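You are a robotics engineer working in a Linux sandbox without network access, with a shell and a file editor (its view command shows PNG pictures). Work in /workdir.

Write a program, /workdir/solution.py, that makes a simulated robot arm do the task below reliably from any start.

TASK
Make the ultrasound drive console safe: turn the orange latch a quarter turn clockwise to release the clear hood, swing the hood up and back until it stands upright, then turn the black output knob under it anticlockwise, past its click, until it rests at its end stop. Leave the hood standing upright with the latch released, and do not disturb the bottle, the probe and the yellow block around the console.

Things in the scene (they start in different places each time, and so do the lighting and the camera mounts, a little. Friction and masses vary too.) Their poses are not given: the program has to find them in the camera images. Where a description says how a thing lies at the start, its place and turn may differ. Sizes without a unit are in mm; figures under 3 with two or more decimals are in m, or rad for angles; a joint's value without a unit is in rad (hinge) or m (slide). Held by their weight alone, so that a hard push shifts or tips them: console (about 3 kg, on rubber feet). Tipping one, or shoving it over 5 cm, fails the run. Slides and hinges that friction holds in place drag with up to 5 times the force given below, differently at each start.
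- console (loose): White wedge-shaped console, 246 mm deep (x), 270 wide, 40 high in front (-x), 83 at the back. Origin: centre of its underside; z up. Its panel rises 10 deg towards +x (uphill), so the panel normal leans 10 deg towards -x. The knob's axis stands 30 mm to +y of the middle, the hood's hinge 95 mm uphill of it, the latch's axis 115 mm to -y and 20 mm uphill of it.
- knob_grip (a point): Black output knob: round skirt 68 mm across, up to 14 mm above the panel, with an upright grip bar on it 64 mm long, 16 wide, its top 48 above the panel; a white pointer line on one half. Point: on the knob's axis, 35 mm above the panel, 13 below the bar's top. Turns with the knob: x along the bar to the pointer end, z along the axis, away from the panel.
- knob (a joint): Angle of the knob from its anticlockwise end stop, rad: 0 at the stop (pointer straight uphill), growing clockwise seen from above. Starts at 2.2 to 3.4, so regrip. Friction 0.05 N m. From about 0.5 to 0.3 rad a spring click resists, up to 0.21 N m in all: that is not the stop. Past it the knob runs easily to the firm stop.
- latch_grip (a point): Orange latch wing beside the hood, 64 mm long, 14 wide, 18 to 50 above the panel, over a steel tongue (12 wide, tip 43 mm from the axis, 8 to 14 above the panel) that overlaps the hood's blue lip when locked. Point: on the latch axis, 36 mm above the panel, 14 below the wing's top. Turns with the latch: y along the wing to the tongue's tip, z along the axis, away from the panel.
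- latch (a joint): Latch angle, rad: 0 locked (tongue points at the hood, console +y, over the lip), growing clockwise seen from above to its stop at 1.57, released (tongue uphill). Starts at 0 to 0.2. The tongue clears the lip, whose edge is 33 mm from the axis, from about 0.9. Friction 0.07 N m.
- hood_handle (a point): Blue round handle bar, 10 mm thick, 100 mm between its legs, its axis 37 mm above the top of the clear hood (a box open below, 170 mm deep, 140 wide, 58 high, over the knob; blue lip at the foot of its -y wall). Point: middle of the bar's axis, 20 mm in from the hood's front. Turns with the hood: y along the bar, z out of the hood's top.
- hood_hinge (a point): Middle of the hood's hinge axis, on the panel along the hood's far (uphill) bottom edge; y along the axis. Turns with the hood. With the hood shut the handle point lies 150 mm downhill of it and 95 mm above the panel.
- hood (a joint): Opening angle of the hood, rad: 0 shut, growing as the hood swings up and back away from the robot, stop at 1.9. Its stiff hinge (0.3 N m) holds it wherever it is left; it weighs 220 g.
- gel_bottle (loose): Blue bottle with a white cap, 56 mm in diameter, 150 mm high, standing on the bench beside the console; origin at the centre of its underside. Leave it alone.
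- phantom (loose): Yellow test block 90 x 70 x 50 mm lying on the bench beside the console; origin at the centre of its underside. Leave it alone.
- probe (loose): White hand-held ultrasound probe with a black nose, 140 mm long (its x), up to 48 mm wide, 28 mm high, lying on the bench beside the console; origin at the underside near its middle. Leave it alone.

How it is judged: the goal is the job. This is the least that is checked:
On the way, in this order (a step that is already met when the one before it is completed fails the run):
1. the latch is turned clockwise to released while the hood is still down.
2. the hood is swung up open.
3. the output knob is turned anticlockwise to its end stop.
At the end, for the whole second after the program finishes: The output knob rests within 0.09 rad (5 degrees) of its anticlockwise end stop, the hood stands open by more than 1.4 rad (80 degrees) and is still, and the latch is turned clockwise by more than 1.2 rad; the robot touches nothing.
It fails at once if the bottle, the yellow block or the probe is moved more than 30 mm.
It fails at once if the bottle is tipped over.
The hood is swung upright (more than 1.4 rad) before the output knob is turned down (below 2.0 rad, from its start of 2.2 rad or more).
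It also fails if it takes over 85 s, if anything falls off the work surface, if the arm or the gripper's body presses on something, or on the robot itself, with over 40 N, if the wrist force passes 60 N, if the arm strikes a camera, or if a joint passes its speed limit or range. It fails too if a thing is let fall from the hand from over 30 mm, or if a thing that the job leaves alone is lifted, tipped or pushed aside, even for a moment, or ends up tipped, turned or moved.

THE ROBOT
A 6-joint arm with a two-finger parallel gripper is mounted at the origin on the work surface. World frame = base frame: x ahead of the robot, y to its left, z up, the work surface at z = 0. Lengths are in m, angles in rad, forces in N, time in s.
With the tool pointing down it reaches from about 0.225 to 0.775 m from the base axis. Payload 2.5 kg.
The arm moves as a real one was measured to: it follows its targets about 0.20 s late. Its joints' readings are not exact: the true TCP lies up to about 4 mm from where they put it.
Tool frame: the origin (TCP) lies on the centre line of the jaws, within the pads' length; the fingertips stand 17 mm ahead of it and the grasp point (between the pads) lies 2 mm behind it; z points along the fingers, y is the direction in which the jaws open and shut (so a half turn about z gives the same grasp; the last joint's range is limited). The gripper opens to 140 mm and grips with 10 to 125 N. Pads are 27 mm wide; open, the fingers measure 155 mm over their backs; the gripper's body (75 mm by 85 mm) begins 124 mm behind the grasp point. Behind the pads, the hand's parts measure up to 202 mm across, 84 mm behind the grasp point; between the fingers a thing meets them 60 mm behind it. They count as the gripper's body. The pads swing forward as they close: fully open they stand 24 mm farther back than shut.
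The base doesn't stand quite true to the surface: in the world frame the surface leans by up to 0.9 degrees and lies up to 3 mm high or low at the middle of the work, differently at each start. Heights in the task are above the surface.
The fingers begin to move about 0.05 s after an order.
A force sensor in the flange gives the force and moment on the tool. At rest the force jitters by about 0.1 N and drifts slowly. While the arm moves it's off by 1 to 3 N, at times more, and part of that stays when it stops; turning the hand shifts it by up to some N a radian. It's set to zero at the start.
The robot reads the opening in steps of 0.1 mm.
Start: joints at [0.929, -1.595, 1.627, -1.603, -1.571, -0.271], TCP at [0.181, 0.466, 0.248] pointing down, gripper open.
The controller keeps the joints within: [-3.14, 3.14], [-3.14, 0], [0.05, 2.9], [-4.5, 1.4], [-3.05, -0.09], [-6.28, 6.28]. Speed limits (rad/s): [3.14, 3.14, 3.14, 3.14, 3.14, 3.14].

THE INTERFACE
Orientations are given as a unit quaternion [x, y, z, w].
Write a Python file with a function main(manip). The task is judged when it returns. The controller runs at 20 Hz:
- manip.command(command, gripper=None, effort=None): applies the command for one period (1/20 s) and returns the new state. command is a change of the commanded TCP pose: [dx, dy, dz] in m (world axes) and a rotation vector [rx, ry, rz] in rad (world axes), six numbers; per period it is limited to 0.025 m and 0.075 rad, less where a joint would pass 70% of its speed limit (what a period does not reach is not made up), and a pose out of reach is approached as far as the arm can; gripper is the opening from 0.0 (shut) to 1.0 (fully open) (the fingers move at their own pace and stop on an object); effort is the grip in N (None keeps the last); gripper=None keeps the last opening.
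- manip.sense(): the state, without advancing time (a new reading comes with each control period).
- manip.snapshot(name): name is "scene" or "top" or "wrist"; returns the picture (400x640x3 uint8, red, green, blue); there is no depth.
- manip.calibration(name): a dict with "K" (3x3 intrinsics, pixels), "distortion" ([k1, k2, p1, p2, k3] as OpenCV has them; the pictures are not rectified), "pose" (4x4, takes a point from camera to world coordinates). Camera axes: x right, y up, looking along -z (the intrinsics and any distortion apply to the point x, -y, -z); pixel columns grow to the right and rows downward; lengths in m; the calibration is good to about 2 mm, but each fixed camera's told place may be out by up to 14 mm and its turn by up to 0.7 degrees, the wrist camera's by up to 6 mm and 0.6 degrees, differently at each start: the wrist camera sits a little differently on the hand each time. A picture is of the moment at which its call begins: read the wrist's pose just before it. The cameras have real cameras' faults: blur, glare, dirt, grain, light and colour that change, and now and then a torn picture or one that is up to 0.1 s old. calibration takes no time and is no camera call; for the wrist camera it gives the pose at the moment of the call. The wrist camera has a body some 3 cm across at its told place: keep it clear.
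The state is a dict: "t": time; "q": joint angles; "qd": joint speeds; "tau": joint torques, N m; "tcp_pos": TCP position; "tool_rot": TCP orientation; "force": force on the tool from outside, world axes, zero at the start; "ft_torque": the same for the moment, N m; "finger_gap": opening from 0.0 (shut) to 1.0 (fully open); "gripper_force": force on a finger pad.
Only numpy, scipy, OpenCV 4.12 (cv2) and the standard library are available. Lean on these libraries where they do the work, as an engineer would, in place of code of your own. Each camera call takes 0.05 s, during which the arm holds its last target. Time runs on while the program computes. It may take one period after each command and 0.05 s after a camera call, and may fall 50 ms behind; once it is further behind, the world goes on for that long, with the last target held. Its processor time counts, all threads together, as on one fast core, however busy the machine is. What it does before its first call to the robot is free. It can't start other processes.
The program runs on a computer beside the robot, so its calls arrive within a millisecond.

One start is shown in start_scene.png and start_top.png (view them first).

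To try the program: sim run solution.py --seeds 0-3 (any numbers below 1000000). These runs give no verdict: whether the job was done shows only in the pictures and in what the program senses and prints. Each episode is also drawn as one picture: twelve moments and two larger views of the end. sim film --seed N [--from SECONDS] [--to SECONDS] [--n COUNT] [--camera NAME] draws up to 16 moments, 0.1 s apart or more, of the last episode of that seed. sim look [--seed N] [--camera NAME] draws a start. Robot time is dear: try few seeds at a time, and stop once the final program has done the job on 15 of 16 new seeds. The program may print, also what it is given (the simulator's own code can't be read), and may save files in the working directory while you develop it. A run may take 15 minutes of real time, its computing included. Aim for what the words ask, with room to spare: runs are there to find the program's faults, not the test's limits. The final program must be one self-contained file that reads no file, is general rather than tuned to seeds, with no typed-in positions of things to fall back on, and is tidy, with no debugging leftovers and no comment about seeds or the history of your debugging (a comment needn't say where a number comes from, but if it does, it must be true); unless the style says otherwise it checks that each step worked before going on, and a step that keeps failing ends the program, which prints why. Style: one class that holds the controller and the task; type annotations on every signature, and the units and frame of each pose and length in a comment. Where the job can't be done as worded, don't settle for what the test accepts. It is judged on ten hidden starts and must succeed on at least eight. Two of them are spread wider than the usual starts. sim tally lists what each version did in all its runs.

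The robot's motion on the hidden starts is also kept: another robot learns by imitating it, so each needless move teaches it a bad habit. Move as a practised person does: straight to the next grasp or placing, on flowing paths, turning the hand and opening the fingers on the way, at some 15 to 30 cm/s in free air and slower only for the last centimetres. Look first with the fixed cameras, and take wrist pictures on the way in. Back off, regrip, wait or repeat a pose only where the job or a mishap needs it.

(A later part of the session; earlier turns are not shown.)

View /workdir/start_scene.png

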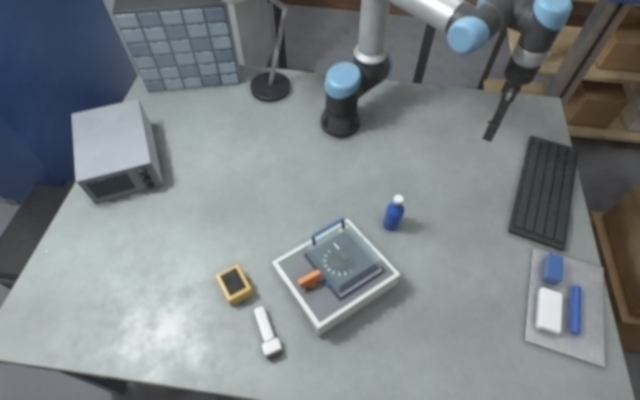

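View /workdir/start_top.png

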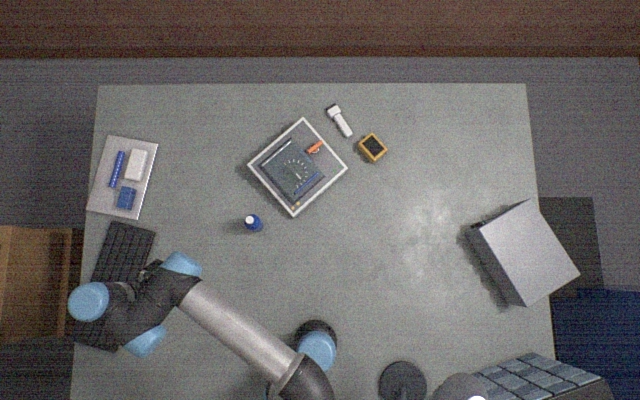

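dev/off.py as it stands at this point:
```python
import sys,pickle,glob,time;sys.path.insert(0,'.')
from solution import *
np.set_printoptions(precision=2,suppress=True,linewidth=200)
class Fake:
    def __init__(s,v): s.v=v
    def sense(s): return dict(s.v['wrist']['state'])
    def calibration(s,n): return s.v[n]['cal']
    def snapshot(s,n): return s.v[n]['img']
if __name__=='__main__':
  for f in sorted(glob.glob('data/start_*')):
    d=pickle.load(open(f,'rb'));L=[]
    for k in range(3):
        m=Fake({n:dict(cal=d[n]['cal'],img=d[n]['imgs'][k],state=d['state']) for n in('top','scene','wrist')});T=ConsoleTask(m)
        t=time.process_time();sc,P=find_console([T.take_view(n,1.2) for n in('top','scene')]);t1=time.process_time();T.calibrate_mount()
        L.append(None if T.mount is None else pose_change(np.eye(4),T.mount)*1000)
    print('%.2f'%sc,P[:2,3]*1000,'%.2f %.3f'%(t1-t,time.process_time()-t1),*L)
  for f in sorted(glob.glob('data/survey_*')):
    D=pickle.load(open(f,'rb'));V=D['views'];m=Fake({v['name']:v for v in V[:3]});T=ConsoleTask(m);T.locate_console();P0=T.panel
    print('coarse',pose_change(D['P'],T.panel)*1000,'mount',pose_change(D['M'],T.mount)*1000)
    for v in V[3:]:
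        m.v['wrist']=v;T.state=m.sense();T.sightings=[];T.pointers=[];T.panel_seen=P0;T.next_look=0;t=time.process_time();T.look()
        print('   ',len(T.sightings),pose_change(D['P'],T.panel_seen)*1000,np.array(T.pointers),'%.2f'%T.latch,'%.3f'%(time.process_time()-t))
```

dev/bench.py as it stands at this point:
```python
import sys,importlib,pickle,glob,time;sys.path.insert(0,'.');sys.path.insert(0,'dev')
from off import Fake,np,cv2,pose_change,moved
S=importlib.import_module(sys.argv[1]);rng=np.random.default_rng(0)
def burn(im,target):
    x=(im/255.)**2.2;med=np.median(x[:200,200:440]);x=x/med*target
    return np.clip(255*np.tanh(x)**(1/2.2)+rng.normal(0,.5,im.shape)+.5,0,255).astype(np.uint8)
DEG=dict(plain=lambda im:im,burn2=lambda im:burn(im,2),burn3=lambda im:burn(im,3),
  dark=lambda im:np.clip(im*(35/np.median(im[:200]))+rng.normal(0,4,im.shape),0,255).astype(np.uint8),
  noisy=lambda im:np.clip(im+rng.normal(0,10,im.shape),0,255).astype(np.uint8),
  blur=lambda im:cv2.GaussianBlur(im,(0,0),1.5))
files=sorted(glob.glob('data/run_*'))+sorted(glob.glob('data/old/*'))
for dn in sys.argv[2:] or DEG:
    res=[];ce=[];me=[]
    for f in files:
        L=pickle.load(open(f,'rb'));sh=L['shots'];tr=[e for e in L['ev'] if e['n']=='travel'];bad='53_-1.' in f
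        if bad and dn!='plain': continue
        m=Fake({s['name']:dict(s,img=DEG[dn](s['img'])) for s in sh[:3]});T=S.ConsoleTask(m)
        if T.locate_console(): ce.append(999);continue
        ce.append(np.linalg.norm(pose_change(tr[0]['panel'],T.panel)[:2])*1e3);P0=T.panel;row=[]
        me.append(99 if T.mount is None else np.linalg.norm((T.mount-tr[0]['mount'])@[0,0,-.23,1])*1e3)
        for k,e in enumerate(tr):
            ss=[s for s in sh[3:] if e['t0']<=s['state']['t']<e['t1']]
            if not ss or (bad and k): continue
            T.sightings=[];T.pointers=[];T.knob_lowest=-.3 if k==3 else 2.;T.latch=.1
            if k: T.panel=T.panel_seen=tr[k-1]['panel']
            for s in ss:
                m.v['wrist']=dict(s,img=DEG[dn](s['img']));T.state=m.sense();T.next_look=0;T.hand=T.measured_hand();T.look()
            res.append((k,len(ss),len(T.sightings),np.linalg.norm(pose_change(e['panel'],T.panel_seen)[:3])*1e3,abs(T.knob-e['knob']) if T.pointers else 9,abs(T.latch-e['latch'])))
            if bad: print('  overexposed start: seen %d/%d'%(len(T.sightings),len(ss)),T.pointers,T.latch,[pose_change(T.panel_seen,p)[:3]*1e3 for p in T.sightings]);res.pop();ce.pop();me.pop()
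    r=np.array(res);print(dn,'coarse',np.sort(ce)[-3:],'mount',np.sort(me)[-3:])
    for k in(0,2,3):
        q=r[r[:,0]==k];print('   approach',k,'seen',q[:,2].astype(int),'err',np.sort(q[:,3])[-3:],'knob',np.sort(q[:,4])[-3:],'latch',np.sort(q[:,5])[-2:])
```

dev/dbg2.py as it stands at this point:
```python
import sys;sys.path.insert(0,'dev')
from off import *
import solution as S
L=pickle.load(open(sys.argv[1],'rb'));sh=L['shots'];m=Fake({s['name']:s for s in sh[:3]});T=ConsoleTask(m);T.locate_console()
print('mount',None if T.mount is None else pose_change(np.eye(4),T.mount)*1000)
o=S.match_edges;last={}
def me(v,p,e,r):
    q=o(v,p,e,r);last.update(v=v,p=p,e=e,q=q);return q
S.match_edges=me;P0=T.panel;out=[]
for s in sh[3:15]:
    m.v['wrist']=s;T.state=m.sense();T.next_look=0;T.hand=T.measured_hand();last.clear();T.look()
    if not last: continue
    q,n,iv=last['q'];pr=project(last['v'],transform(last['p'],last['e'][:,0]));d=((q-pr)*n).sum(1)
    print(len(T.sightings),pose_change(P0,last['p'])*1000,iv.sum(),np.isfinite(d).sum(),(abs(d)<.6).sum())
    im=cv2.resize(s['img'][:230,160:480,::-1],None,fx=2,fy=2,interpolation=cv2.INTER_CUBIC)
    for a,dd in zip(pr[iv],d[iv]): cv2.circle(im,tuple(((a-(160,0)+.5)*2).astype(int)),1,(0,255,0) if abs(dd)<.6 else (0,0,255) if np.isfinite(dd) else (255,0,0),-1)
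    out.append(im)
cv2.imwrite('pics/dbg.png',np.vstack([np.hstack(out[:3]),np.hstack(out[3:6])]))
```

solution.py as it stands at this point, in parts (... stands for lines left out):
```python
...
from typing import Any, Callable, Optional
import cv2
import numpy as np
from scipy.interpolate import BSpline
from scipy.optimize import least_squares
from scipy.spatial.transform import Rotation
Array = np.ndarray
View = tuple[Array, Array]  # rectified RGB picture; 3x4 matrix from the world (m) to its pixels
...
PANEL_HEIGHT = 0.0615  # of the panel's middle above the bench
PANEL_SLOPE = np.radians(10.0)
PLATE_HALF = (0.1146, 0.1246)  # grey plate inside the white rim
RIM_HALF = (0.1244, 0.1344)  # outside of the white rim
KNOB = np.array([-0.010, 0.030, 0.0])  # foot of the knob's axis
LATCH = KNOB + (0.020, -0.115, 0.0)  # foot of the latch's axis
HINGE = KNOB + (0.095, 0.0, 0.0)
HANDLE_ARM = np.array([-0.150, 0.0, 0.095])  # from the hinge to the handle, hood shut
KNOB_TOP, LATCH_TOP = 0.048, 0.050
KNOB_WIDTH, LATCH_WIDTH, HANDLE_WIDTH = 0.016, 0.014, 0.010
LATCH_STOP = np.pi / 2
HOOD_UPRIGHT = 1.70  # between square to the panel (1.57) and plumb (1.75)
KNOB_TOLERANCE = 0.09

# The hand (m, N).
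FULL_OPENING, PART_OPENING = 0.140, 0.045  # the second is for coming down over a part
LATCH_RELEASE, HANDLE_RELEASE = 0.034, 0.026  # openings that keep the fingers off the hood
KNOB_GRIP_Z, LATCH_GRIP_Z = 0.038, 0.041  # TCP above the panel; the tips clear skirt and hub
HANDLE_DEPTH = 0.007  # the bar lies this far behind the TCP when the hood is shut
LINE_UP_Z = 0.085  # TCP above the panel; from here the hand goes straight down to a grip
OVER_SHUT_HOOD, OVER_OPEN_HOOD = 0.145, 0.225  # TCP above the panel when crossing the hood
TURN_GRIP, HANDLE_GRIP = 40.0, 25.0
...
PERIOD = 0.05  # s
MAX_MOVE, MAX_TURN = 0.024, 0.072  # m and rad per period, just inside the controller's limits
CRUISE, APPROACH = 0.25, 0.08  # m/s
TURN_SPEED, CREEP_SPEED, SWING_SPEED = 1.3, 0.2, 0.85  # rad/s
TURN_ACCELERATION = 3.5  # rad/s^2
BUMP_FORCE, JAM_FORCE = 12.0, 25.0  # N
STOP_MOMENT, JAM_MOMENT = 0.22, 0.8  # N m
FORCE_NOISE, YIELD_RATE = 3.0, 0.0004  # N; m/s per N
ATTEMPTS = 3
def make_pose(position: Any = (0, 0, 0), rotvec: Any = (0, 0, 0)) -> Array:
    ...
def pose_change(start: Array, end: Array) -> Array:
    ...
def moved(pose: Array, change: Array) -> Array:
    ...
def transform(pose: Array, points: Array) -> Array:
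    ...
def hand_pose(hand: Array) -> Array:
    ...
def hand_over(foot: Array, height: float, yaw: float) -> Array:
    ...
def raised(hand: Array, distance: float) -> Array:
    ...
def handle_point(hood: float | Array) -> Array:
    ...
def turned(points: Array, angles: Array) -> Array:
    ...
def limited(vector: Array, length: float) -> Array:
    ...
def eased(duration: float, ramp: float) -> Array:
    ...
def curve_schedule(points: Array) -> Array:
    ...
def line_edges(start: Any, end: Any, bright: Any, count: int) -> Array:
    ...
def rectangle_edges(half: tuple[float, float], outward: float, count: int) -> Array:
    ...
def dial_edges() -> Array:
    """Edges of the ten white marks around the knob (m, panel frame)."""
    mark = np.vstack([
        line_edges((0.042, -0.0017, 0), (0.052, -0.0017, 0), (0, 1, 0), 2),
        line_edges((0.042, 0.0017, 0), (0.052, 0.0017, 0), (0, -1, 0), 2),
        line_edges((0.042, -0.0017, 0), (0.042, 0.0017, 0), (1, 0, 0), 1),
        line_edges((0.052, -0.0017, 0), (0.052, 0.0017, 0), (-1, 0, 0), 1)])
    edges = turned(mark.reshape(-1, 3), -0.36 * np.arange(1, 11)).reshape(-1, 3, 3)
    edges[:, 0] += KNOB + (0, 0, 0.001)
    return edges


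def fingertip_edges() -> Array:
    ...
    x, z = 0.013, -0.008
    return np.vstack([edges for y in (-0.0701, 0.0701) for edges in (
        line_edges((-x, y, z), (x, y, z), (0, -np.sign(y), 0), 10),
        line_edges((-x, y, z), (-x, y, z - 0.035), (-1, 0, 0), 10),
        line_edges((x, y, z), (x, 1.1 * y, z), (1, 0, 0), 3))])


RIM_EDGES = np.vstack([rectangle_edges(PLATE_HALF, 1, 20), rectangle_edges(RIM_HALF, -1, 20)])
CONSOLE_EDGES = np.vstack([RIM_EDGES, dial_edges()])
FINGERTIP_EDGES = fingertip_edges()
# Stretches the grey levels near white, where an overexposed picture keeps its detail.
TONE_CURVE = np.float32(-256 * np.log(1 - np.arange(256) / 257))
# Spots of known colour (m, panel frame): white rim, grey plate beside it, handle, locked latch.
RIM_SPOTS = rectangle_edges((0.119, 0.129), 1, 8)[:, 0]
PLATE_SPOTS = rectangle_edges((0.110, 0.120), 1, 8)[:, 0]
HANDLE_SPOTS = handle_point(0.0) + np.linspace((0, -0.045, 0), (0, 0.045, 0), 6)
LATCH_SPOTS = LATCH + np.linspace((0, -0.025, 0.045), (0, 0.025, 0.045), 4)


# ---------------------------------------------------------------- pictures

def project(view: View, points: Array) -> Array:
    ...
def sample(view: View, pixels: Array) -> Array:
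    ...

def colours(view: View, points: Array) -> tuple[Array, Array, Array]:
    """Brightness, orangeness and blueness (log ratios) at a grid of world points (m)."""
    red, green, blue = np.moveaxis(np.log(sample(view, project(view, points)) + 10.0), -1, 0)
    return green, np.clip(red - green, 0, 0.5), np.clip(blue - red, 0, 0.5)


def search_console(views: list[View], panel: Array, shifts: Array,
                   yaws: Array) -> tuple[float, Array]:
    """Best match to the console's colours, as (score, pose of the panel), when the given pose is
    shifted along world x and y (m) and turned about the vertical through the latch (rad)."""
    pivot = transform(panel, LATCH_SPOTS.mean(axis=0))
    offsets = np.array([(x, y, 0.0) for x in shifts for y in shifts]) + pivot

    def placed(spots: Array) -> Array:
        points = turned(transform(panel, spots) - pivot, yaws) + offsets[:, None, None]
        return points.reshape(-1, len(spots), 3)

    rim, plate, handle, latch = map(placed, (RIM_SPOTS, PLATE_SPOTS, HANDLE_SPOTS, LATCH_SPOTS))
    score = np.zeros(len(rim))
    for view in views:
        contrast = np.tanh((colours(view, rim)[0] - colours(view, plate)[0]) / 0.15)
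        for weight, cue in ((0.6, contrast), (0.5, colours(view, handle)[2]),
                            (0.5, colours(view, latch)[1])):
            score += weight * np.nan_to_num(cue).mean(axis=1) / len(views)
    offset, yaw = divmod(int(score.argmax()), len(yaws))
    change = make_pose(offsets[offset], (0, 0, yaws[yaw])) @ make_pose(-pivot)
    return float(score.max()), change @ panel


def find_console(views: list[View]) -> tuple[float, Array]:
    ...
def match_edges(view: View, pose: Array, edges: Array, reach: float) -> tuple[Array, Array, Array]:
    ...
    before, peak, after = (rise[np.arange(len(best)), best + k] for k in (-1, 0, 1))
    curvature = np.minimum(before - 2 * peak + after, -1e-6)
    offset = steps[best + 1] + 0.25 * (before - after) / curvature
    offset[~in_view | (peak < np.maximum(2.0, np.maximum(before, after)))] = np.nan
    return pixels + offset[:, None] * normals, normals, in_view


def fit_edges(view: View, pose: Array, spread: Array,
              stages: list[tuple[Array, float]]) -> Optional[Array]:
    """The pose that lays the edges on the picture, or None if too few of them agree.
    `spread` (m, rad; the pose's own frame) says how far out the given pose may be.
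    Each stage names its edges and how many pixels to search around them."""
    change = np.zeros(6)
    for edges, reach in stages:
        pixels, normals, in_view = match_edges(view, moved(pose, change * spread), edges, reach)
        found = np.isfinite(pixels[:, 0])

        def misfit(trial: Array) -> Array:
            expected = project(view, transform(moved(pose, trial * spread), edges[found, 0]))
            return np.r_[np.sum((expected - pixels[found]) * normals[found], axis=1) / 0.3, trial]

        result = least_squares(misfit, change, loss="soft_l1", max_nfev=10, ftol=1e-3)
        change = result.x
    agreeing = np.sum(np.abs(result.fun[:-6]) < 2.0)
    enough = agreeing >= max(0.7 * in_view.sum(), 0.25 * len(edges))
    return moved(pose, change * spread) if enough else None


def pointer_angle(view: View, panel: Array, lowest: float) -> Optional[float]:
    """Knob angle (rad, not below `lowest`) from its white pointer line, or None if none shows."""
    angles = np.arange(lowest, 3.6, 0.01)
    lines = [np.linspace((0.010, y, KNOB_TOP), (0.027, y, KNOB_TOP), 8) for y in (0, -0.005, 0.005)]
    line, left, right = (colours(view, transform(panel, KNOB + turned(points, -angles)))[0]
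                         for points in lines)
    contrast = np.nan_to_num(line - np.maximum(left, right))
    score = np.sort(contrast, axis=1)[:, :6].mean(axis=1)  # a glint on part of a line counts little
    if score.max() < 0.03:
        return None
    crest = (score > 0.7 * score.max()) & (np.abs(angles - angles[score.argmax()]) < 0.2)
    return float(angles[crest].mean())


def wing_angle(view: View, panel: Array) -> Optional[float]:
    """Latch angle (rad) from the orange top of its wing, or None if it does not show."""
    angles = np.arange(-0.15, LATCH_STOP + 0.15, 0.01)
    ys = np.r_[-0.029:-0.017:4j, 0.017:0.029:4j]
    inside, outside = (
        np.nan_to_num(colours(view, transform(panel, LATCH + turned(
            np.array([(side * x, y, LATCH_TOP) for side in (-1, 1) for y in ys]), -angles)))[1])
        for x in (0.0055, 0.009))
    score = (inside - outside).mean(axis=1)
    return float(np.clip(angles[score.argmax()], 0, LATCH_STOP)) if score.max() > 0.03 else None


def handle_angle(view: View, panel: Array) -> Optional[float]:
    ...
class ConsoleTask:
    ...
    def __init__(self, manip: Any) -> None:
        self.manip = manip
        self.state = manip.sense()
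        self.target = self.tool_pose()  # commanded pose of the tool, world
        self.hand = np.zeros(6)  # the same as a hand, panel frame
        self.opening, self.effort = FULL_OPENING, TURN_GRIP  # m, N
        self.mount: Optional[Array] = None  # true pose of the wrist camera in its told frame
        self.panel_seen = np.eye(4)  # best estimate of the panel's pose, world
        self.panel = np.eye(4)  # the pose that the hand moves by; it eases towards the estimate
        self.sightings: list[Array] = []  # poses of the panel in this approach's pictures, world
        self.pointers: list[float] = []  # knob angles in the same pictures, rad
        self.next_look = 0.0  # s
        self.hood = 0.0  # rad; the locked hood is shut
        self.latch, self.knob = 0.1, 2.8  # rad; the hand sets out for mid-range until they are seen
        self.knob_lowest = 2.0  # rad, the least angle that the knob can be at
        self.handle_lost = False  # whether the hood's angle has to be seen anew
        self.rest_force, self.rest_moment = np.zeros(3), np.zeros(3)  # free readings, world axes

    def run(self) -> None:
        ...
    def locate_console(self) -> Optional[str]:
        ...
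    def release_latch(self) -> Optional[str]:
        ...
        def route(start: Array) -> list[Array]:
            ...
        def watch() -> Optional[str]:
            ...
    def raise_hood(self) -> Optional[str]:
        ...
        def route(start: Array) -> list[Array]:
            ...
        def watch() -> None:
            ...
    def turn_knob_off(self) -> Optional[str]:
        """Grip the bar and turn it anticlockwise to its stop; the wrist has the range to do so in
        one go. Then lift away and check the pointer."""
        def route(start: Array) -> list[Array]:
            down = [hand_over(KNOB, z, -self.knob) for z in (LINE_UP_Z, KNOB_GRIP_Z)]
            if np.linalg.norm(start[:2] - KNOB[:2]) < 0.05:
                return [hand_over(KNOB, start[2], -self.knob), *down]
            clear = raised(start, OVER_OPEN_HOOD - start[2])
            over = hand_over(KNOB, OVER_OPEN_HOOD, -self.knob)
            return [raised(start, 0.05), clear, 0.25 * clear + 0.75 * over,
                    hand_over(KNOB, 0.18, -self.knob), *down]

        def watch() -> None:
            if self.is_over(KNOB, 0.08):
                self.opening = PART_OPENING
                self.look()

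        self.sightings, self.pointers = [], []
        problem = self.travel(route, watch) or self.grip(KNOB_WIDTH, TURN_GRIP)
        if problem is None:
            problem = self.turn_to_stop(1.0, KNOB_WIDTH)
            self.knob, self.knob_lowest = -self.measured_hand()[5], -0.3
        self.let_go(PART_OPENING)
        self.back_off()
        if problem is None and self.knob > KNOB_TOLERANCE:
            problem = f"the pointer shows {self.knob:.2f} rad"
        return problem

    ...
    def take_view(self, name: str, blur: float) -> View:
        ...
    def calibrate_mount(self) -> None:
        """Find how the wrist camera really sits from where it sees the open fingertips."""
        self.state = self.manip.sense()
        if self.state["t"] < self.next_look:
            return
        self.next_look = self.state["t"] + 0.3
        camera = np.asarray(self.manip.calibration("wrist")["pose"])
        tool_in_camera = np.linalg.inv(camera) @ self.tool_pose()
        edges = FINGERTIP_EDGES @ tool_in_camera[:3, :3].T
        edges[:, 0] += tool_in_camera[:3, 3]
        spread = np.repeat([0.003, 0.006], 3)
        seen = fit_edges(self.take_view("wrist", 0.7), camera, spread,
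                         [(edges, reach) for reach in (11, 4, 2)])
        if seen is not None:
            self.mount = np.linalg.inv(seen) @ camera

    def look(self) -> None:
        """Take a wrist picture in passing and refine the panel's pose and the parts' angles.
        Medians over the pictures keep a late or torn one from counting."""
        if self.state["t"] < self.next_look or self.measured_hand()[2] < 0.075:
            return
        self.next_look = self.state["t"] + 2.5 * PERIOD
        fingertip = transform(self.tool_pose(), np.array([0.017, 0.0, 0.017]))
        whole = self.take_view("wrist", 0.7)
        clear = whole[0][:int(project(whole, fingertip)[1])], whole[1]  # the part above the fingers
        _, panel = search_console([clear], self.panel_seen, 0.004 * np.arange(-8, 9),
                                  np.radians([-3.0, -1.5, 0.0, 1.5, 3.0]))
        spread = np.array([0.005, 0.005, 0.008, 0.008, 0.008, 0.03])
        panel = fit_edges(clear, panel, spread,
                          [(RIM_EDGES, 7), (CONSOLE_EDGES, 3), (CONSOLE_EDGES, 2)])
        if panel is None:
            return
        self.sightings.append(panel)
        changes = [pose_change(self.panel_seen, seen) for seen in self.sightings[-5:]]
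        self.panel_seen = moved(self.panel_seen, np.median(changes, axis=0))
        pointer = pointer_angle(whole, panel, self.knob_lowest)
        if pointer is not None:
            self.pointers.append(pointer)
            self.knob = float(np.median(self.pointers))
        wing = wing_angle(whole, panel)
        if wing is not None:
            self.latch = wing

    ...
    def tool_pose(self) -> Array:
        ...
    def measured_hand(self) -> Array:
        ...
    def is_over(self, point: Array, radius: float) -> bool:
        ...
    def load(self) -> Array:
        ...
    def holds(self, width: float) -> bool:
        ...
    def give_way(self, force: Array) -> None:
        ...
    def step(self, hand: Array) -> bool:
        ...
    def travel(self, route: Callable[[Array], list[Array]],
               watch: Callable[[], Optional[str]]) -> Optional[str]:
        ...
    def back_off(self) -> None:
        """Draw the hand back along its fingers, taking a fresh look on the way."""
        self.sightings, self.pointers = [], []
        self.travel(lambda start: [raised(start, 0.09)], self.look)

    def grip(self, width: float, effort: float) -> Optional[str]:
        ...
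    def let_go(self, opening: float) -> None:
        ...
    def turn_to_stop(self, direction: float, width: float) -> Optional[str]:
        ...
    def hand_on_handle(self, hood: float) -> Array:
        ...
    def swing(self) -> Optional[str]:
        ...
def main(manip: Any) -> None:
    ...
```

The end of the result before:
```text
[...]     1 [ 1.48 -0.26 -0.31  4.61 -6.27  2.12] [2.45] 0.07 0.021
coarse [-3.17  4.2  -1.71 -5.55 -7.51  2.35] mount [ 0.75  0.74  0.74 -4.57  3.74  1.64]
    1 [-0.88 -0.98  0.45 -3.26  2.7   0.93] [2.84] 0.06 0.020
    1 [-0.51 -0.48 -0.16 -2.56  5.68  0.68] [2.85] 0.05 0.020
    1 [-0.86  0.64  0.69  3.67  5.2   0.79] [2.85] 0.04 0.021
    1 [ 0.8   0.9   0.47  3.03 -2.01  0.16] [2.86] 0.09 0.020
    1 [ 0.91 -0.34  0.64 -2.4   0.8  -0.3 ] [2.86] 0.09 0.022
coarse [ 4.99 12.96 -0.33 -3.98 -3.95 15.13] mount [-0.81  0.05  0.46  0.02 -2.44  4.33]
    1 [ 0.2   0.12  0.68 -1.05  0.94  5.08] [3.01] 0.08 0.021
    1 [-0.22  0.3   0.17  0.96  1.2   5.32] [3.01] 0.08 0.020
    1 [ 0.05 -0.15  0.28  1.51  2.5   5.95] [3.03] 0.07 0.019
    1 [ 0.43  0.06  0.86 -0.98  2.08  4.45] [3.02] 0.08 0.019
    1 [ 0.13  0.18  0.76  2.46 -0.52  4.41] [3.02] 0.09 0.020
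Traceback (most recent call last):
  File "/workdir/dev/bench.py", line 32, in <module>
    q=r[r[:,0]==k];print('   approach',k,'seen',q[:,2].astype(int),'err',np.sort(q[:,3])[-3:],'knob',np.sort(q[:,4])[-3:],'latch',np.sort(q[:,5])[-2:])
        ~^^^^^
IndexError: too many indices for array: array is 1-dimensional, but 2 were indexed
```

```bash
cd /workdir; python3 - <<'E'
s=open('/workdir/solution.py').read()
def rep(a,b,n=1):
    global s
    assert s.count(a)==n,a
    s=s.replace(a,b)
a=s.index('def fit_edges');b=s.index('def pointer_angle')
s=s[:a]+'''def fit_edges(view: View, pose: Array, spread: Array,
              stages: list[tuple[Array, float]]) -> Optional[Array]:
    """The pose that lays the edges on the picture, or None if too few of them agree.
    `spread` (m, rad; the pose's own frame) says how far out the given pose may be.
    Each stage names its edges and how many pixels to search around them."""
    noise = 0.3  # pixels
    unknowns = np.zeros(7)  # the change of pose, in spreads; how far blur and glare shift all edges
    for edges, reach in stages:
        pixels, normals, in_view = match_edges(view, moved(pose, unknowns[:6] * spread), edges, reach)
        found = np.isfinite(pixels[:, 0])

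        def misfit(trial: Array) -> Array:
            expected = project(view, transform(moved(pose, trial[:6] * spread), edges[found, 0]))
            distances = np.sum((expected - pixels[found]) * normals[found], axis=1)
            return np.r_[distances / noise + trial[6], trial]

        result = least_squares(misfit, unknowns, loss="soft_l1", max_nfev=10, ftol=1e-3)
        unknowns = result.x
    agreeing = np.sum(np.abs(result.fun[:-7]) * noise < 1.0)
    enough = agreeing >= max(0.6 * in_view.sum(), 0.25 * len(edges))
    return moved(pose, unknowns[:6] * spread) if enough else None


'''+s[b:]
rep('''    score = (inside - outside).mean(axis=1)
    return float(np.clip(angles[score.argmax()], 0, LATCH_STOP)) if score.max() > 0.03 else None''','''    score = (np.tanh(inside / 0.1) - 0.3 * np.tanh(outside / 0.1)).mean(axis=1)
    return float(np.clip(angles[score.argmax()], 0, LATCH_STOP)) if score.max() > 0.4 else None''')
rep('''        wing = wing_angle(whole, panel)
        if wing is not None:
            self.latch = wing
''','''        wing = wing_angle(whole, panel) if self.is_over(LATCH, 0.07) else None
        if wing is not None:
            self.wings.append(wing)
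            self.latch = float(np.median(self.wings))
''')
rep("self.sightings, self.pointers = [], []","self.sightings, self.pointers, self.wings = [], [], []",2)
rep('''        self.next_look = 0.0  # s''','''        self.wings: list[float] = []  # latch angles in the same pictures, rad
        self.next_look = 0.0  # s''')
open('/workdir/solution.py','w').write(s)
b=open('dev/bench.py').read().replace("T.pointers=[];","T.pointers=[];T.wings=[];").replace("T.latch=.1","T.latch=.1 if k==0 else e['latch']")
b=b.replace("tr=[e for e in L['ev'] if e['n']=='travel'];","tr=[e for e in L['ev'] if e['n']=='travel'];tr[0]['t1']+=1.1*('53_-1.' in f);")
open('dev/bench.py','w').write(b)
E
export OMP_NUM_THREADS=1 OPENBLAS_NUM_THREADS=1; sed -i 's/abs(d)<.6/abs(d)<1/;s/abs(dd)<.6/abs(dd)<1/' dev/dbg2.py; sed -i 's/^S.match_edges=me;/osc=S.search_console\ndef sc(*a):\n    r=osc(*a);print("   search",r[0],pose_change(P0,r[1])*1000);return r\nS.search_console=sc;S.match_edges=me;/' dev/dbg2.py; python3 dev/dbg2.py data/run_*; for d in "plain burn2" "burn3 dark" "noisy blur"; do python3 dev/bench.py solution $d > "/tmp/b_$d" & done; wait; cat /tmp/b_*
```

View /workdir/pics/dbg.png

```text
mount [ 6.11  0.33  0.78 -2.61 -4.6  -3.09]
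   search 0.47262127697467804 [  2.41 -11.05  -0.43  -0.     0.     0.  ]
1 [ 4.28 -6.96 -1.43 -3.16 17.77  0.67] 149 149 119
   search 0.5254956036806107 [  4.55 -21.38  -1.46  -3.84  17.32   0.63]
1 [  2.79 -22.89  -0.13  -1.86 -19.04  -1.47] 152 113 85
   search 0.6135424971580505 [ 0.93 -4.81 -0.82 -3.84 17.32  0.63]
2 [ 4.57 -6.77 -1.71 -6.43 18.23  0.39] 162 162 151
   search 0.5573910921812057 [ 1.08 -4.71 -0.99 -5.15 17.79  0.53]
3 [ 4.88 -6.51 -1.7  -2.2  18.38  1.24] 164 146 141
   search 0.5561628341674805 [  3.43  -4.56  -1.51  -8.15  18.28 -25.19]
4 [ 4.95 -6.55 -1.02 -1.53 16.27  1.73] 163 139 138
   search 0.54868483543396 [  4.87 -13.36  -1.59 -11.6   17.86 -50.65]
4 [ 10.24 -15.98  -0.39  -6.47 135.18  -4.1 ] 161 97 75
   search 0.584433913230896 [  2.39   1.07  -1.15  -7.29  17.82 -24.83]
5 [ 4.64 -6.52 -0.78  4.93 15.47  1.21] 166 141 139
   search 0.5864591896533966 [ 1.33 -4.39 -0.83 -2.1  17.33  1.35]
6 [ 4.42 -6.53 -0.8   3.87 13.98  1.99] 168 143 141
   search 0.5999076962471008 [  4.96 -20.96  -1.03  -1.52  16.03   1.5 ]
7 [  3.86 -22.03  -0.32  14.12   6.41   0.55] 164 131 104
   search 0.5614536106586456 [  1.42  -7.71  -0.25  -0.94  15.91 -24.36]
8 [ 4.19 -6.61 -0.68 -1.97 16.21  1.65] 170 145 141
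   search 0.5533308386802673 [  1.2   -7.74  -0.19  -0.94  15.91 -24.24]
9 [ 4.17 -6.67 -0.67 -2.33 17.37  0.88] 170 142 138
   search 0.5644988268613815 [ 0.88 -4.46 -0.11  3.4  16.03  1.46]
10 [ 4.24 -6.62 -0.99 -1.59 18.09  1.12] 170 142 140
burn3 coarse [999. 999. 999.] mount [0.54 0.84 6.45]
   approach 0 seen [2 2 0 3 3 1 0] err [ 1.55 50.69 94.57] knob [0.07 9.   9.  ] latch [0.05 0.08]
   approach 2 seen [1 4 0 1 5 0 2] err [18.32 21.19 21.2 ] knob [0.87 9.   9.  ] latch [0. 0.]
   approach 3 seen [4 0 0 0 4 1 2] err [ 2.72 13.81 17.24] knob [9. 9. 9.] latch [0. 0.]
dark coarse [11.84 12.88 14.77] mount [0.49 0.57 0.67]
   approach 0 seen [5 5 4 4 4 5 5 4 5 5 4] err [0.65 0.81 0.85] knob [0.01 0.01 0.01] latch [0.02 0.02]
   approach 2 seen [6 5 4 6 5 6 6 6 6 3 6] err [0.99 1.03 1.29] knob [0.01 0.01 0.01] latch [0. 0.]
   approach 3 seen [3 4 4 3 4 3 3 4 3 4 4] err [0.61 0.7  0.92] knob [0.01 0.01 0.01] latch [0. 0.]
noisy coarse [12.89 13.07 16.24] mount [0.35 0.36 0.64]
   approach 0 seen [3 5 4 5 5 5 5 4 5 5 4] err [ 0.85  0.95 17.66] knob [0.01 0.02 0.02] latch [0.02 0.04]
   approach 2 seen [4 5 6 5 6 6 5 6 5 3 6] err [ 1.79 15.71 26.73] knob [0.01 0.01 0.33] latch [0. 0.]
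   approach 3 seen [4 4 4 3 4 4 4 4 4 4 4] err [ 9.89 14.13 20.95] knob [1.46 1.62 2.81] latch [0. 0.]
blur coarse [12.29 12.66 16.31] mount [0.78 0.79 1.08]
   approach 0 seen [3 5 4 5 5 5 5 4 5 5 4] err [1.   1.13 1.13] knob [0.01 0.03 0.04] latch [0.1  0.12]
   approach 2 seen [4 5 4 6 4 5 5 6 6 4 6] err [1.19 1.32 1.51] knob [0.02 0.03 0.03] latch [0. 0.]
   approach 3 seen [2 4 4 2 4 3 3 4 4 4 3] err [1.2  1.46 1.52] knob [0.05 0.05 0.1 ] latch [0. 0.]
  overexposed start: seen 8/10 [2.424999999999991, 2.4149999999999907, 2.4249999999999905, 2.429999999999991, 2.4349999999999903, 2.4299999999999904, 2.4199999999999906] 0.06000000000000019 [array([-0.18, -0.4 , -0.65]), array([ 0.14, -0.2 , -0.98]), array([ 0.46,  0.05, -0.95]), array([ 0.51,  0.02, -0.22]), array([0.23, 0.04, 0.  ]), array([ 0.  , -0.  , -0.06]), array([ -1.09, -15.75,   0.72]), array([-0.24, -0.05,  0.06])]
plain coarse [12.66 13.   16.15] mount [0.38 0.43 0.55]
   approach 0 seen [3 5 4 5 5 5 5 4 5 5 4] err [0.4  0.45 0.78] knob [0.01 0.01 0.02] latch [0.03 0.04]
   approach 2 seen [4 5 2 5 5 5 5 6 6 1 6] err [0.65 0.71 1.  ] knob [0.01 0.01 0.01] latch [0. 0.]
   approach 3 seen [2 4 4 3 4 4 4 4 4 4 3] err [0.62 0.62 0.8 ] knob [0.01 0.01 0.01] latch [0. 0.]
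burn2 coarse [ 13.91  24.72 759.68] mount [0.55 0.62 0.69]
   approach 0 seen [1 5 4 5 5 5 4 3 4 5 0] err [  0.58   1.19 760.32] knob [0.02 0.02 9.  ] latch [0.07 0.08]
   approach 2 seen [7 3 5 6 0 3 6 6 3 0 4] err [ 2.22  3.76 14.84] knob [0.25 9.   9.  ] latch [0. 0.]
   approach 3 seen [4 4 4 4 3 3 3 3 4 4 4] err [0.6  0.68 9.54] knob [0.01 0.02 1.45] latch [0. 0.]
```

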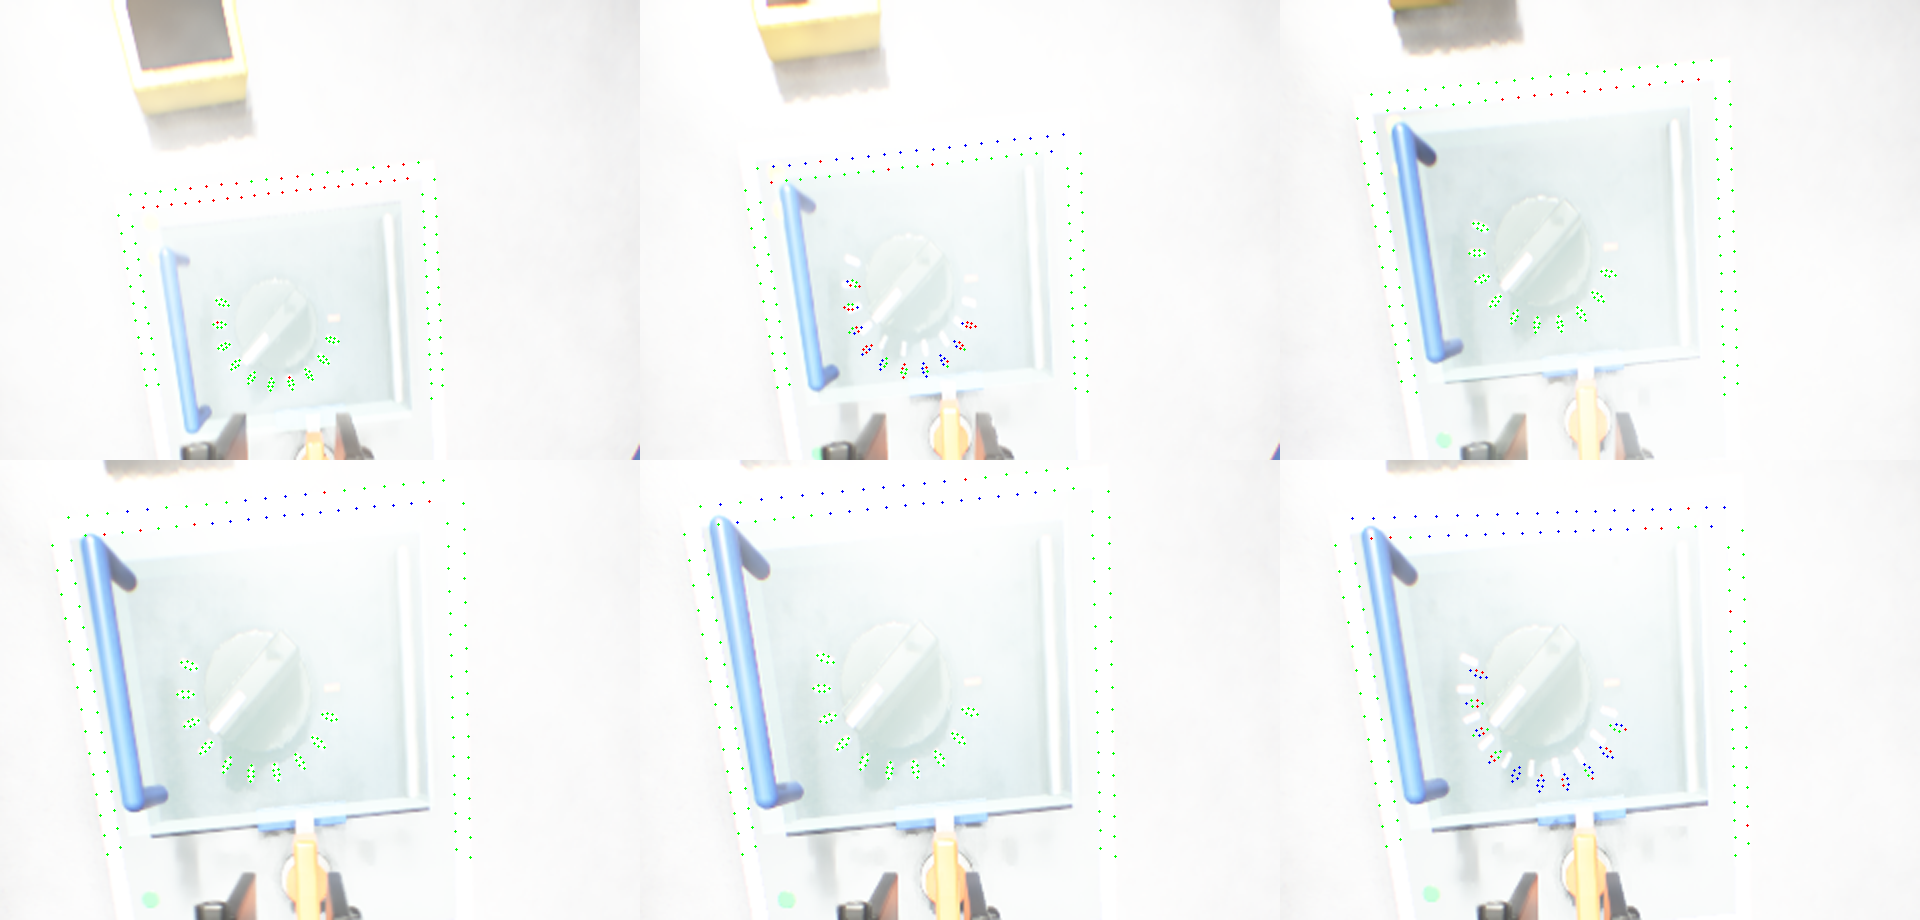

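```bash
cd /workdir; python3 - <<'E'
s=open('/workdir/solution.py').read()
def rep(a,b,n=1):
    global s
    assert s.count(a)==n,a
    s=s.replace(a,b)
rep('''KNOB_TOP, LATCH_TOP =''','''MARK_ANGLES = -0.36 * np.arange(1, 11)  # of the white marks around the knob, from uphill
KNOB_TOP, LATCH_TOP =''')
rep("-0.36 * np.arange(1, 11)).reshape","MARK_ANGLES).reshape")
rep('''RIM_EDGES = np.vstack([rectangle_edges(PLATE_HALF, 1, 20), rectangle_edges(RIM_HALF, -1, 20)])
CONSOLE_EDGES = np.vstack([RIM_EDGES, dial_edges()])''','''CONSOLE_EDGES = np.vstack([rectangle_edges(PLATE_HALF, 1, 20), rectangle_edges(RIM_HALF, -1, 20),
                           dial_edges()])''')
rep('''# Spots of known colour (m, panel frame): white rim, grey plate beside it, handle, locked latch.
RIM_SPOTS = rectangle_edges((0.119, 0.129), 1, 8)[:, 0]
PLATE_SPOTS = rectangle_edges((0.110, 0.120), 1, 8)[:, 0]
''','''# Spots (m, panel frame). On the rim and the dial they come as a row of white ones and a row of
# darker ones beside them; the shut hood's handle is blue and the locked latch is orange.
RIM_SPOTS = np.array([rectangle_edges(half, 1, 8)[:, 0] for half in ((0.119, 0.129), (0.11, 0.12))])
DIAL_SPOTS = KNOB + np.array([
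    turned(np.array([(0.047, -y, 0.001), (0.047, y, 0.001)]), MARK_ANGLES).reshape(-1, 3)
    for y in (0.0, 0.006)])
''')
rep('''def search_console(''','''def contrast(view: View, white: Array, dark: Array) -> Array:
    """How surely (-1 to 1) each of the first world points (m) is brighter than its partner."""
    return np.tanh((colours(view, white)[0] - colours(view, dark)[0]) / 0.15)


def search_console(''')
a=s.index('    rim, plate, handle, latch = map');b=s.index('    offset, yaw = divmod')
s=s[:a]+'''    rim, dial = ([placed(row) for row in spots] for spots in (RIM_SPOTS, DIAL_SPOTS))
    handle, latch = placed(HANDLE_SPOTS), placed(LATCH_SPOTS)
    score = np.zeros(len(handle))
    for view in views:
        for weight, cue in ((0.6, contrast(view, *rim)), (0.4, contrast(view, *dial)),
                            (0.5, colours(view, handle)[2]), (0.5, colours(view, latch)[1])):
            score += weight * np.nan_to_num(cue).mean(axis=1) / len(views)
'''+s[b:]
rep('''def fit_edges(view: View, pose: Array, spread: Array,
              stages: list[tuple[Array, float]]) -> Optional[Array]:''','''def fit_edges(view: View, pose: Array, edges: Array, spread: Array,
              reaches: tuple[float, ...]) -> Optional[Array]:''')
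rep('''    Each stage names its edges and how many pixels to search around them."""''','''    Each round searches so many pixels (`reaches`) around the edges."""''')
rep('''    for edges, reach in stages:
        pixels, normals, in_view = match_edges(view, moved(pose, unknowns[:6] * spread), edges, reach)
''','''    for reach in reaches:
        guess = moved(pose, unknowns[:6] * spread)
        pixels, normals, in_view = match_edges(view, guess, edges, reach)
''')
rep('''camera, spread,
                         [(edges, reach) for reach in (11, 4, 2)])''','''camera, edges, spread, (11, 4, 2))''')
a=s.index('        clear = whole[0]');b=s.index('        if panel is None:')
s=s[:a]+'''        above_fingers = whole[0][:int(project(whole, fingertip)[1])], whole[1]
        panel = sight_console(above_fingers, self.panel_seen)
'''+s[b:]
rep('''def pointer_angle(''','''def sight_console(view: View, panel: Array) -> Optional[Array]:
    """Pose of the panel from a close picture, given it to within 3 cm; None if it does not show.
    The hood's edges can pass for the rim, so the marks around the knob have to confirm it."""
    _, panel = search_console([view], panel, 0.003 * np.arange(-10, 11), np.radians([-1.5, 0, 1.5]))
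    spread = np.array([0.005, 0.005, 0.008, 0.008, 0.008, 0.03])
    fitted = fit_edges(view, panel, CONSOLE_EDGES, spread, (4, 3, 2))
    if fitted is None:
        return None
    marks = contrast(view, *transform(fitted, DIAL_SPOTS)[:, None])
    marks = marks[np.isfinite(marks)]
    return fitted if len(marks) >= 8 and np.mean(marks > 0.3) > 0.75 else None


def pointer_angle(''')
open('/workdir/solution.py','w').write(s)
b=open('dev/bench.py').read().replace("dict(s,img=DEG[dn](s['img'])) for s in sh[:3]","dict(s,img=DEG[dn](s['img']) if not dn.startswith('burn') or s['name']!=('top','scene')[files.index(f)%2] else s['img']) for s in sh[:3]")
open('dev/bench.py','w').write(b)
E
export OMP_NUM_THREADS=1 OPENBLAS_NUM_THREADS=1; rm /tmp/b_*; for d in "plain burn2" "burn3 dark" "noisy blur"; do python3 dev/bench.py solution $d > "/tmp/b_$d" & done; wait; cat /tmp/b_*;  python3 dev/off.py | cut -c1-100
```

```text
burn3 coarse [12.68 15.51 22.59] mount [0.76 0.84 9.1 ]
   approach 0 seen [0 5 4 1 2 2 1 4 5 5 0] err [10.95 11.46 15.53] knob [0.05 9.   9.  ] latch [0.12 0.14]
   approach 2 seen [7 5 4 6 4 6 6 6 6 6 6] err [1.16 1.18 9.95] knob [0.03 0.03 0.05] latch [0. 0.]
   approach 3 seen [2 2 2 3 2 2 2 2 2 3 2] err [0.71 1.86 8.47] knob [0.02 0.03 0.06] latch [0. 0.]
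dark coarse [11.97 12.63 15.3 ] mount [0.41 0.49 0.65]
   approach 0 seen [5 5 4 5 5 5 5 4 5 5 4] err [0.68 0.77 0.89] knob [0.01 0.01 0.01] latch [0.02 0.03]
   approach 2 seen [7 6 6 6 6 6 6 6 6 6 6] err [0.78 0.81 0.83] knob [0.01 0.01 0.02] latch [0. 0.]
   approach 3 seen [2 2 2 3 1 2 2 2 2 3 2] err [0.74 0.89 1.06] knob [0.01 0.01 0.01] latch [0. 0.]
noisy coarse [12.69 14.04 17.24] mount [0.35 0.36 0.64]
   approach 0 seen [5 5 4 5 5 5 5 4 5 5 4] err [0.77 0.82 0.85] knob [0.01 0.01 0.02] latch [0.03 0.04]
   approach 2 seen [6 6 6 6 6 6 6 6 6 6 6] err [1.03 1.08 1.1 ] knob [0.01 0.01 0.02] latch [0. 0.]
   approach 3 seen [2 2 2 3 2 2 2 2 2 3 2] err [0.88 0.9  0.97] knob [0.01 0.01 0.01] latch [0. 0.]
blur coarse [12.08 12.63 16.49] mount [0.78 0.79 1.08]
   approach 0 seen [5 5 4 5 5 5 5 4 5 5 4] err [1.11 1.14 1.2 ] knob [0.01 0.03 0.04] latch [0.11 0.13]
   approach 2 seen [7 6 6 6 6 6 6 6 6 6 6] err [1.1  1.36 1.39] knob [0.01 0.03 0.03] latch [0. 0.]
   approach 3 seen [2 2 2 3 2 2 2 2 2 3 2] err [1.15 1.48 1.59] knob [0.05 0.05 0.05] latch [0. 0.]
  overexposed start: seen 10/10 [2.424999999999991, 2.4149999999999907, 2.4149999999999907, 2.4299999999999904, 2.429999999999991, 2.4349999999999903, 2.4349999999999903, 2.4299999999999904, 2.4299999999999904, 2.4199999999999906] 0.06000000000000019 [array([-0.19, -0.39, -0.62]), array([-0.07, -0.27, -0.5 ]), array([ 0.14, -0.19, -0.95]), array([ 0.47,  0.06, -0.93]), array([ 0.51,  0.03, -0.18]), array([ 0.45,  0.1 , -0.07]), array([0.24, 0.05, 0.04]), array([ 0.  ,  0.  , -0.04]), array([-0.15, -0.02, -0.  ]), array([-0.23, -0.04,  0.06])]
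plain coarse [12.5  13.91 17.19] mount [0.38 0.43 0.55]
   approach 0 seen [5 5 4 5 5 5 5 4 5 5 4] err [0.41 0.79 0.8 ] knob [0.01 0.01 0.02] latch [0.03 0.03]
   approach 2 seen [7 6 6 6 6 6 6 6 6 6 6] err [0.69 0.96 1.03] knob [0.01 0.01 0.02] latch [0. 0.]
   approach 3 seen [2 2 2 3 2 2 2 2 2 3 2] err [0.63 0.67 0.72] knob [0.01 0.01 0.01] latch [0. 0.]
burn2 coarse [13.09 13.57 17.07] mount [0.48 0.49 0.67]
   approach 0 seen [5 5 4 5 5 5 5 4 5 5 4] err [0.59 0.63 0.71] knob [0.02 0.02 0.04] latch [0.04 0.08]
   approach 2 seen [7 6 6 6 6 6 6 6 6 6 6] err [0.81 0.84 3.11] knob [0.01 0.02 0.03] latch [0. 0.]
   approach 3 seen [2 2 2 3 2 2 2 2 2 3 2] err [0.64 0.81 1.1 ] knob [0.01 0.01 0.01] latch [0. 0.]
1.15 [568.13 -12.94] 0.10 0.022 [-1.39  3.12 -0.85  1.66 -4.17 -9.32] [-1.54  3.07 -0.91  1.86 -4.76
1.28 [614.86  24.25] 0.10 0.019 [-0.49  3.67  2.23  1.99  0.72  4.37] [-0.44  3.64  2.23  2.17  0.94
1.31 [544.42  66.88] 0.11 0.020 [ 4.46  2.32 -0.75  0.38 -1.85 -5.46] [ 4.34  2.25 -0.81  0.76 -2.3 
1.32 [527.88 -74.53] 0.10 0.018 [ 0.11  0.2  -2.79  1.26 -3.48 -3.5 ] [ 0.07  0.21 -2.79  1.23 -3.63
1.29 [628.26 -35.92] 0.10 0.016 [-1.03 -4.96  1.11  0.36 -0.59  1.81] [-1.22 -5.06  1.15  0.87 -1.43
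1.32 [574.44 -91.7 ] 0.11 0.019 [-0.94 -3.04  3.78  2.32 -6.29 -7.86] [-1.02 -3.1   3.78  2.63 -6.6 
1.31 [ 538.96 -133.94] 0.10 0.020 [-1.13  1.3  -4.7  -0.03 -0.65 -5.51] [-0.98  1.3  -4.78  0.05  0.
1.24 [515.69 208.16] 0.10 0.019 [ 2.04  0.39 -2.33  1.5  -0.84 -6.  ] [ 2.02  0.43 -2.33  1.29 -0.91
1.09 [504.45  57.15] 0.10 0.020 [ 3.17  1.67 -1.08  0.35  3.46  2.61] [ 3.15  1.79 -1.07 -0.26  3.32
1.31 [661.84  69.7 ] 0.10 0.019 [-2.34  0.1  -1.53 -0.74 -1.55 -1.08] [-2.32  0.02 -1.51 -0.32 -1.38
1.27 [497.63 -40.77] 0.10 0.020 [ 4.08  2.5   3.49 -0.11 -3.22 -5.29] [ 4.09  2.53  3.5  -0.24 -3.19
1.31 [489.52 -40.32] 0.09 0.016 [-1.04  4.3   2.89 -1.71  4.34  2.27] [-0.7   4.23  2.72 -1.41  5.56
coarse [ 5.16 -4.89 -0.26  3.11  9.59 14.01] mount [ 0.55  0.85 -0.66 -3.74  2.56  0.32]
    1 [-0.55 -0.9  -1.39 -0.02  3.23 -0.05] [2.98] 0.17 0.024
    1 [-0.17 -0.38 -1.89 -0.89  3.75  0.71] [2.97] 0.15 0.024
    1 [-0.66  0.53 -1.26  2.54  5.24  0.45] [2.96] 0.14 0.025
    1 [ 0.6   0.71 -1.37  3.47  0.59  0.63] [2.98] 0.14 0.024
    1 [ 0.94 -0.32 -1.19 -3.   -2.66 -0.94] [2.98] 0.14 0.024
coarse [ -2.59  14.69   0.98   6.67 -16.9    2.14] mount [-0.1   1.   -0.83 -5.02  0.46  3.49]
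    1 [-0.44 -1.43 -1.32  0.36  1.09  4.11] [2.44] 0.05 0.024
    1 [-0.39 -0.81 -1.84 -0.51  3.46  3.89] [2.44] 0.05 0.027
    1 [-1.23  0.2  -0.93  4.45  7.36  4.22] [2.44] 0.04 0.028
    1 [ 0.74  1.16 -1.08  2.15 -0.71  4.01] [2.44] 0.04 0.024
    1 [ 1.22 -0.3  -0.66  3.89 -2.63  1.59] [2.45] 0.04 0.023
coarse [-3.08  4.4  -1.73 -5.55 -7.51  2.35] mount [ 0.85  0.44  0.67 -3.14  4.07  1.47]
    1 [-0.94 -0.69  0.31 -2.52  2.18  0.74] [2.84] 0.00 0.024
    1 [-0.51 -0.32 -0.16 -1.18  6.07  0.46] [2.85] 0.07 0.025
    1 [-0.63  0.67  0.66  3.63  4.11  0.52] [2.85] 0.00 0.023
    1 [ 0.81  0.7   0.47  1.07 -2.42 -0.03] [2.85] 0.00 0.025
    1 [ 0.68 -0.37  0.66 -3.3  -0.14 -0.5 ] [2.85] 0.00 0.022
coarse [ 5.33 12.36 -0.38 -5.48 -3.98  6.54] mount [-0.78  0.14  0.55 -0.37 -2.31  4.36]
    1 [ 0.18  0.03  0.75 -0.41  1.03  5.11] [3.02] 0.16 0.021
    1 [-0.23  0.25  0.23  1.37  1.52  5.31] [3.02] 0.12 0.022
    1 [ 0.01 -0.18  0.49  1.96  2.1   6.12] [3.03] 0.08 0.022
    1 [ 0.44  0.13  0.99 -1.7   1.89  4.64] [3.02] 0.08 0.024
    1 [0.18 0.14 0.84 2.91 0.73 4.32] [3.02] 0.08 0.023
```

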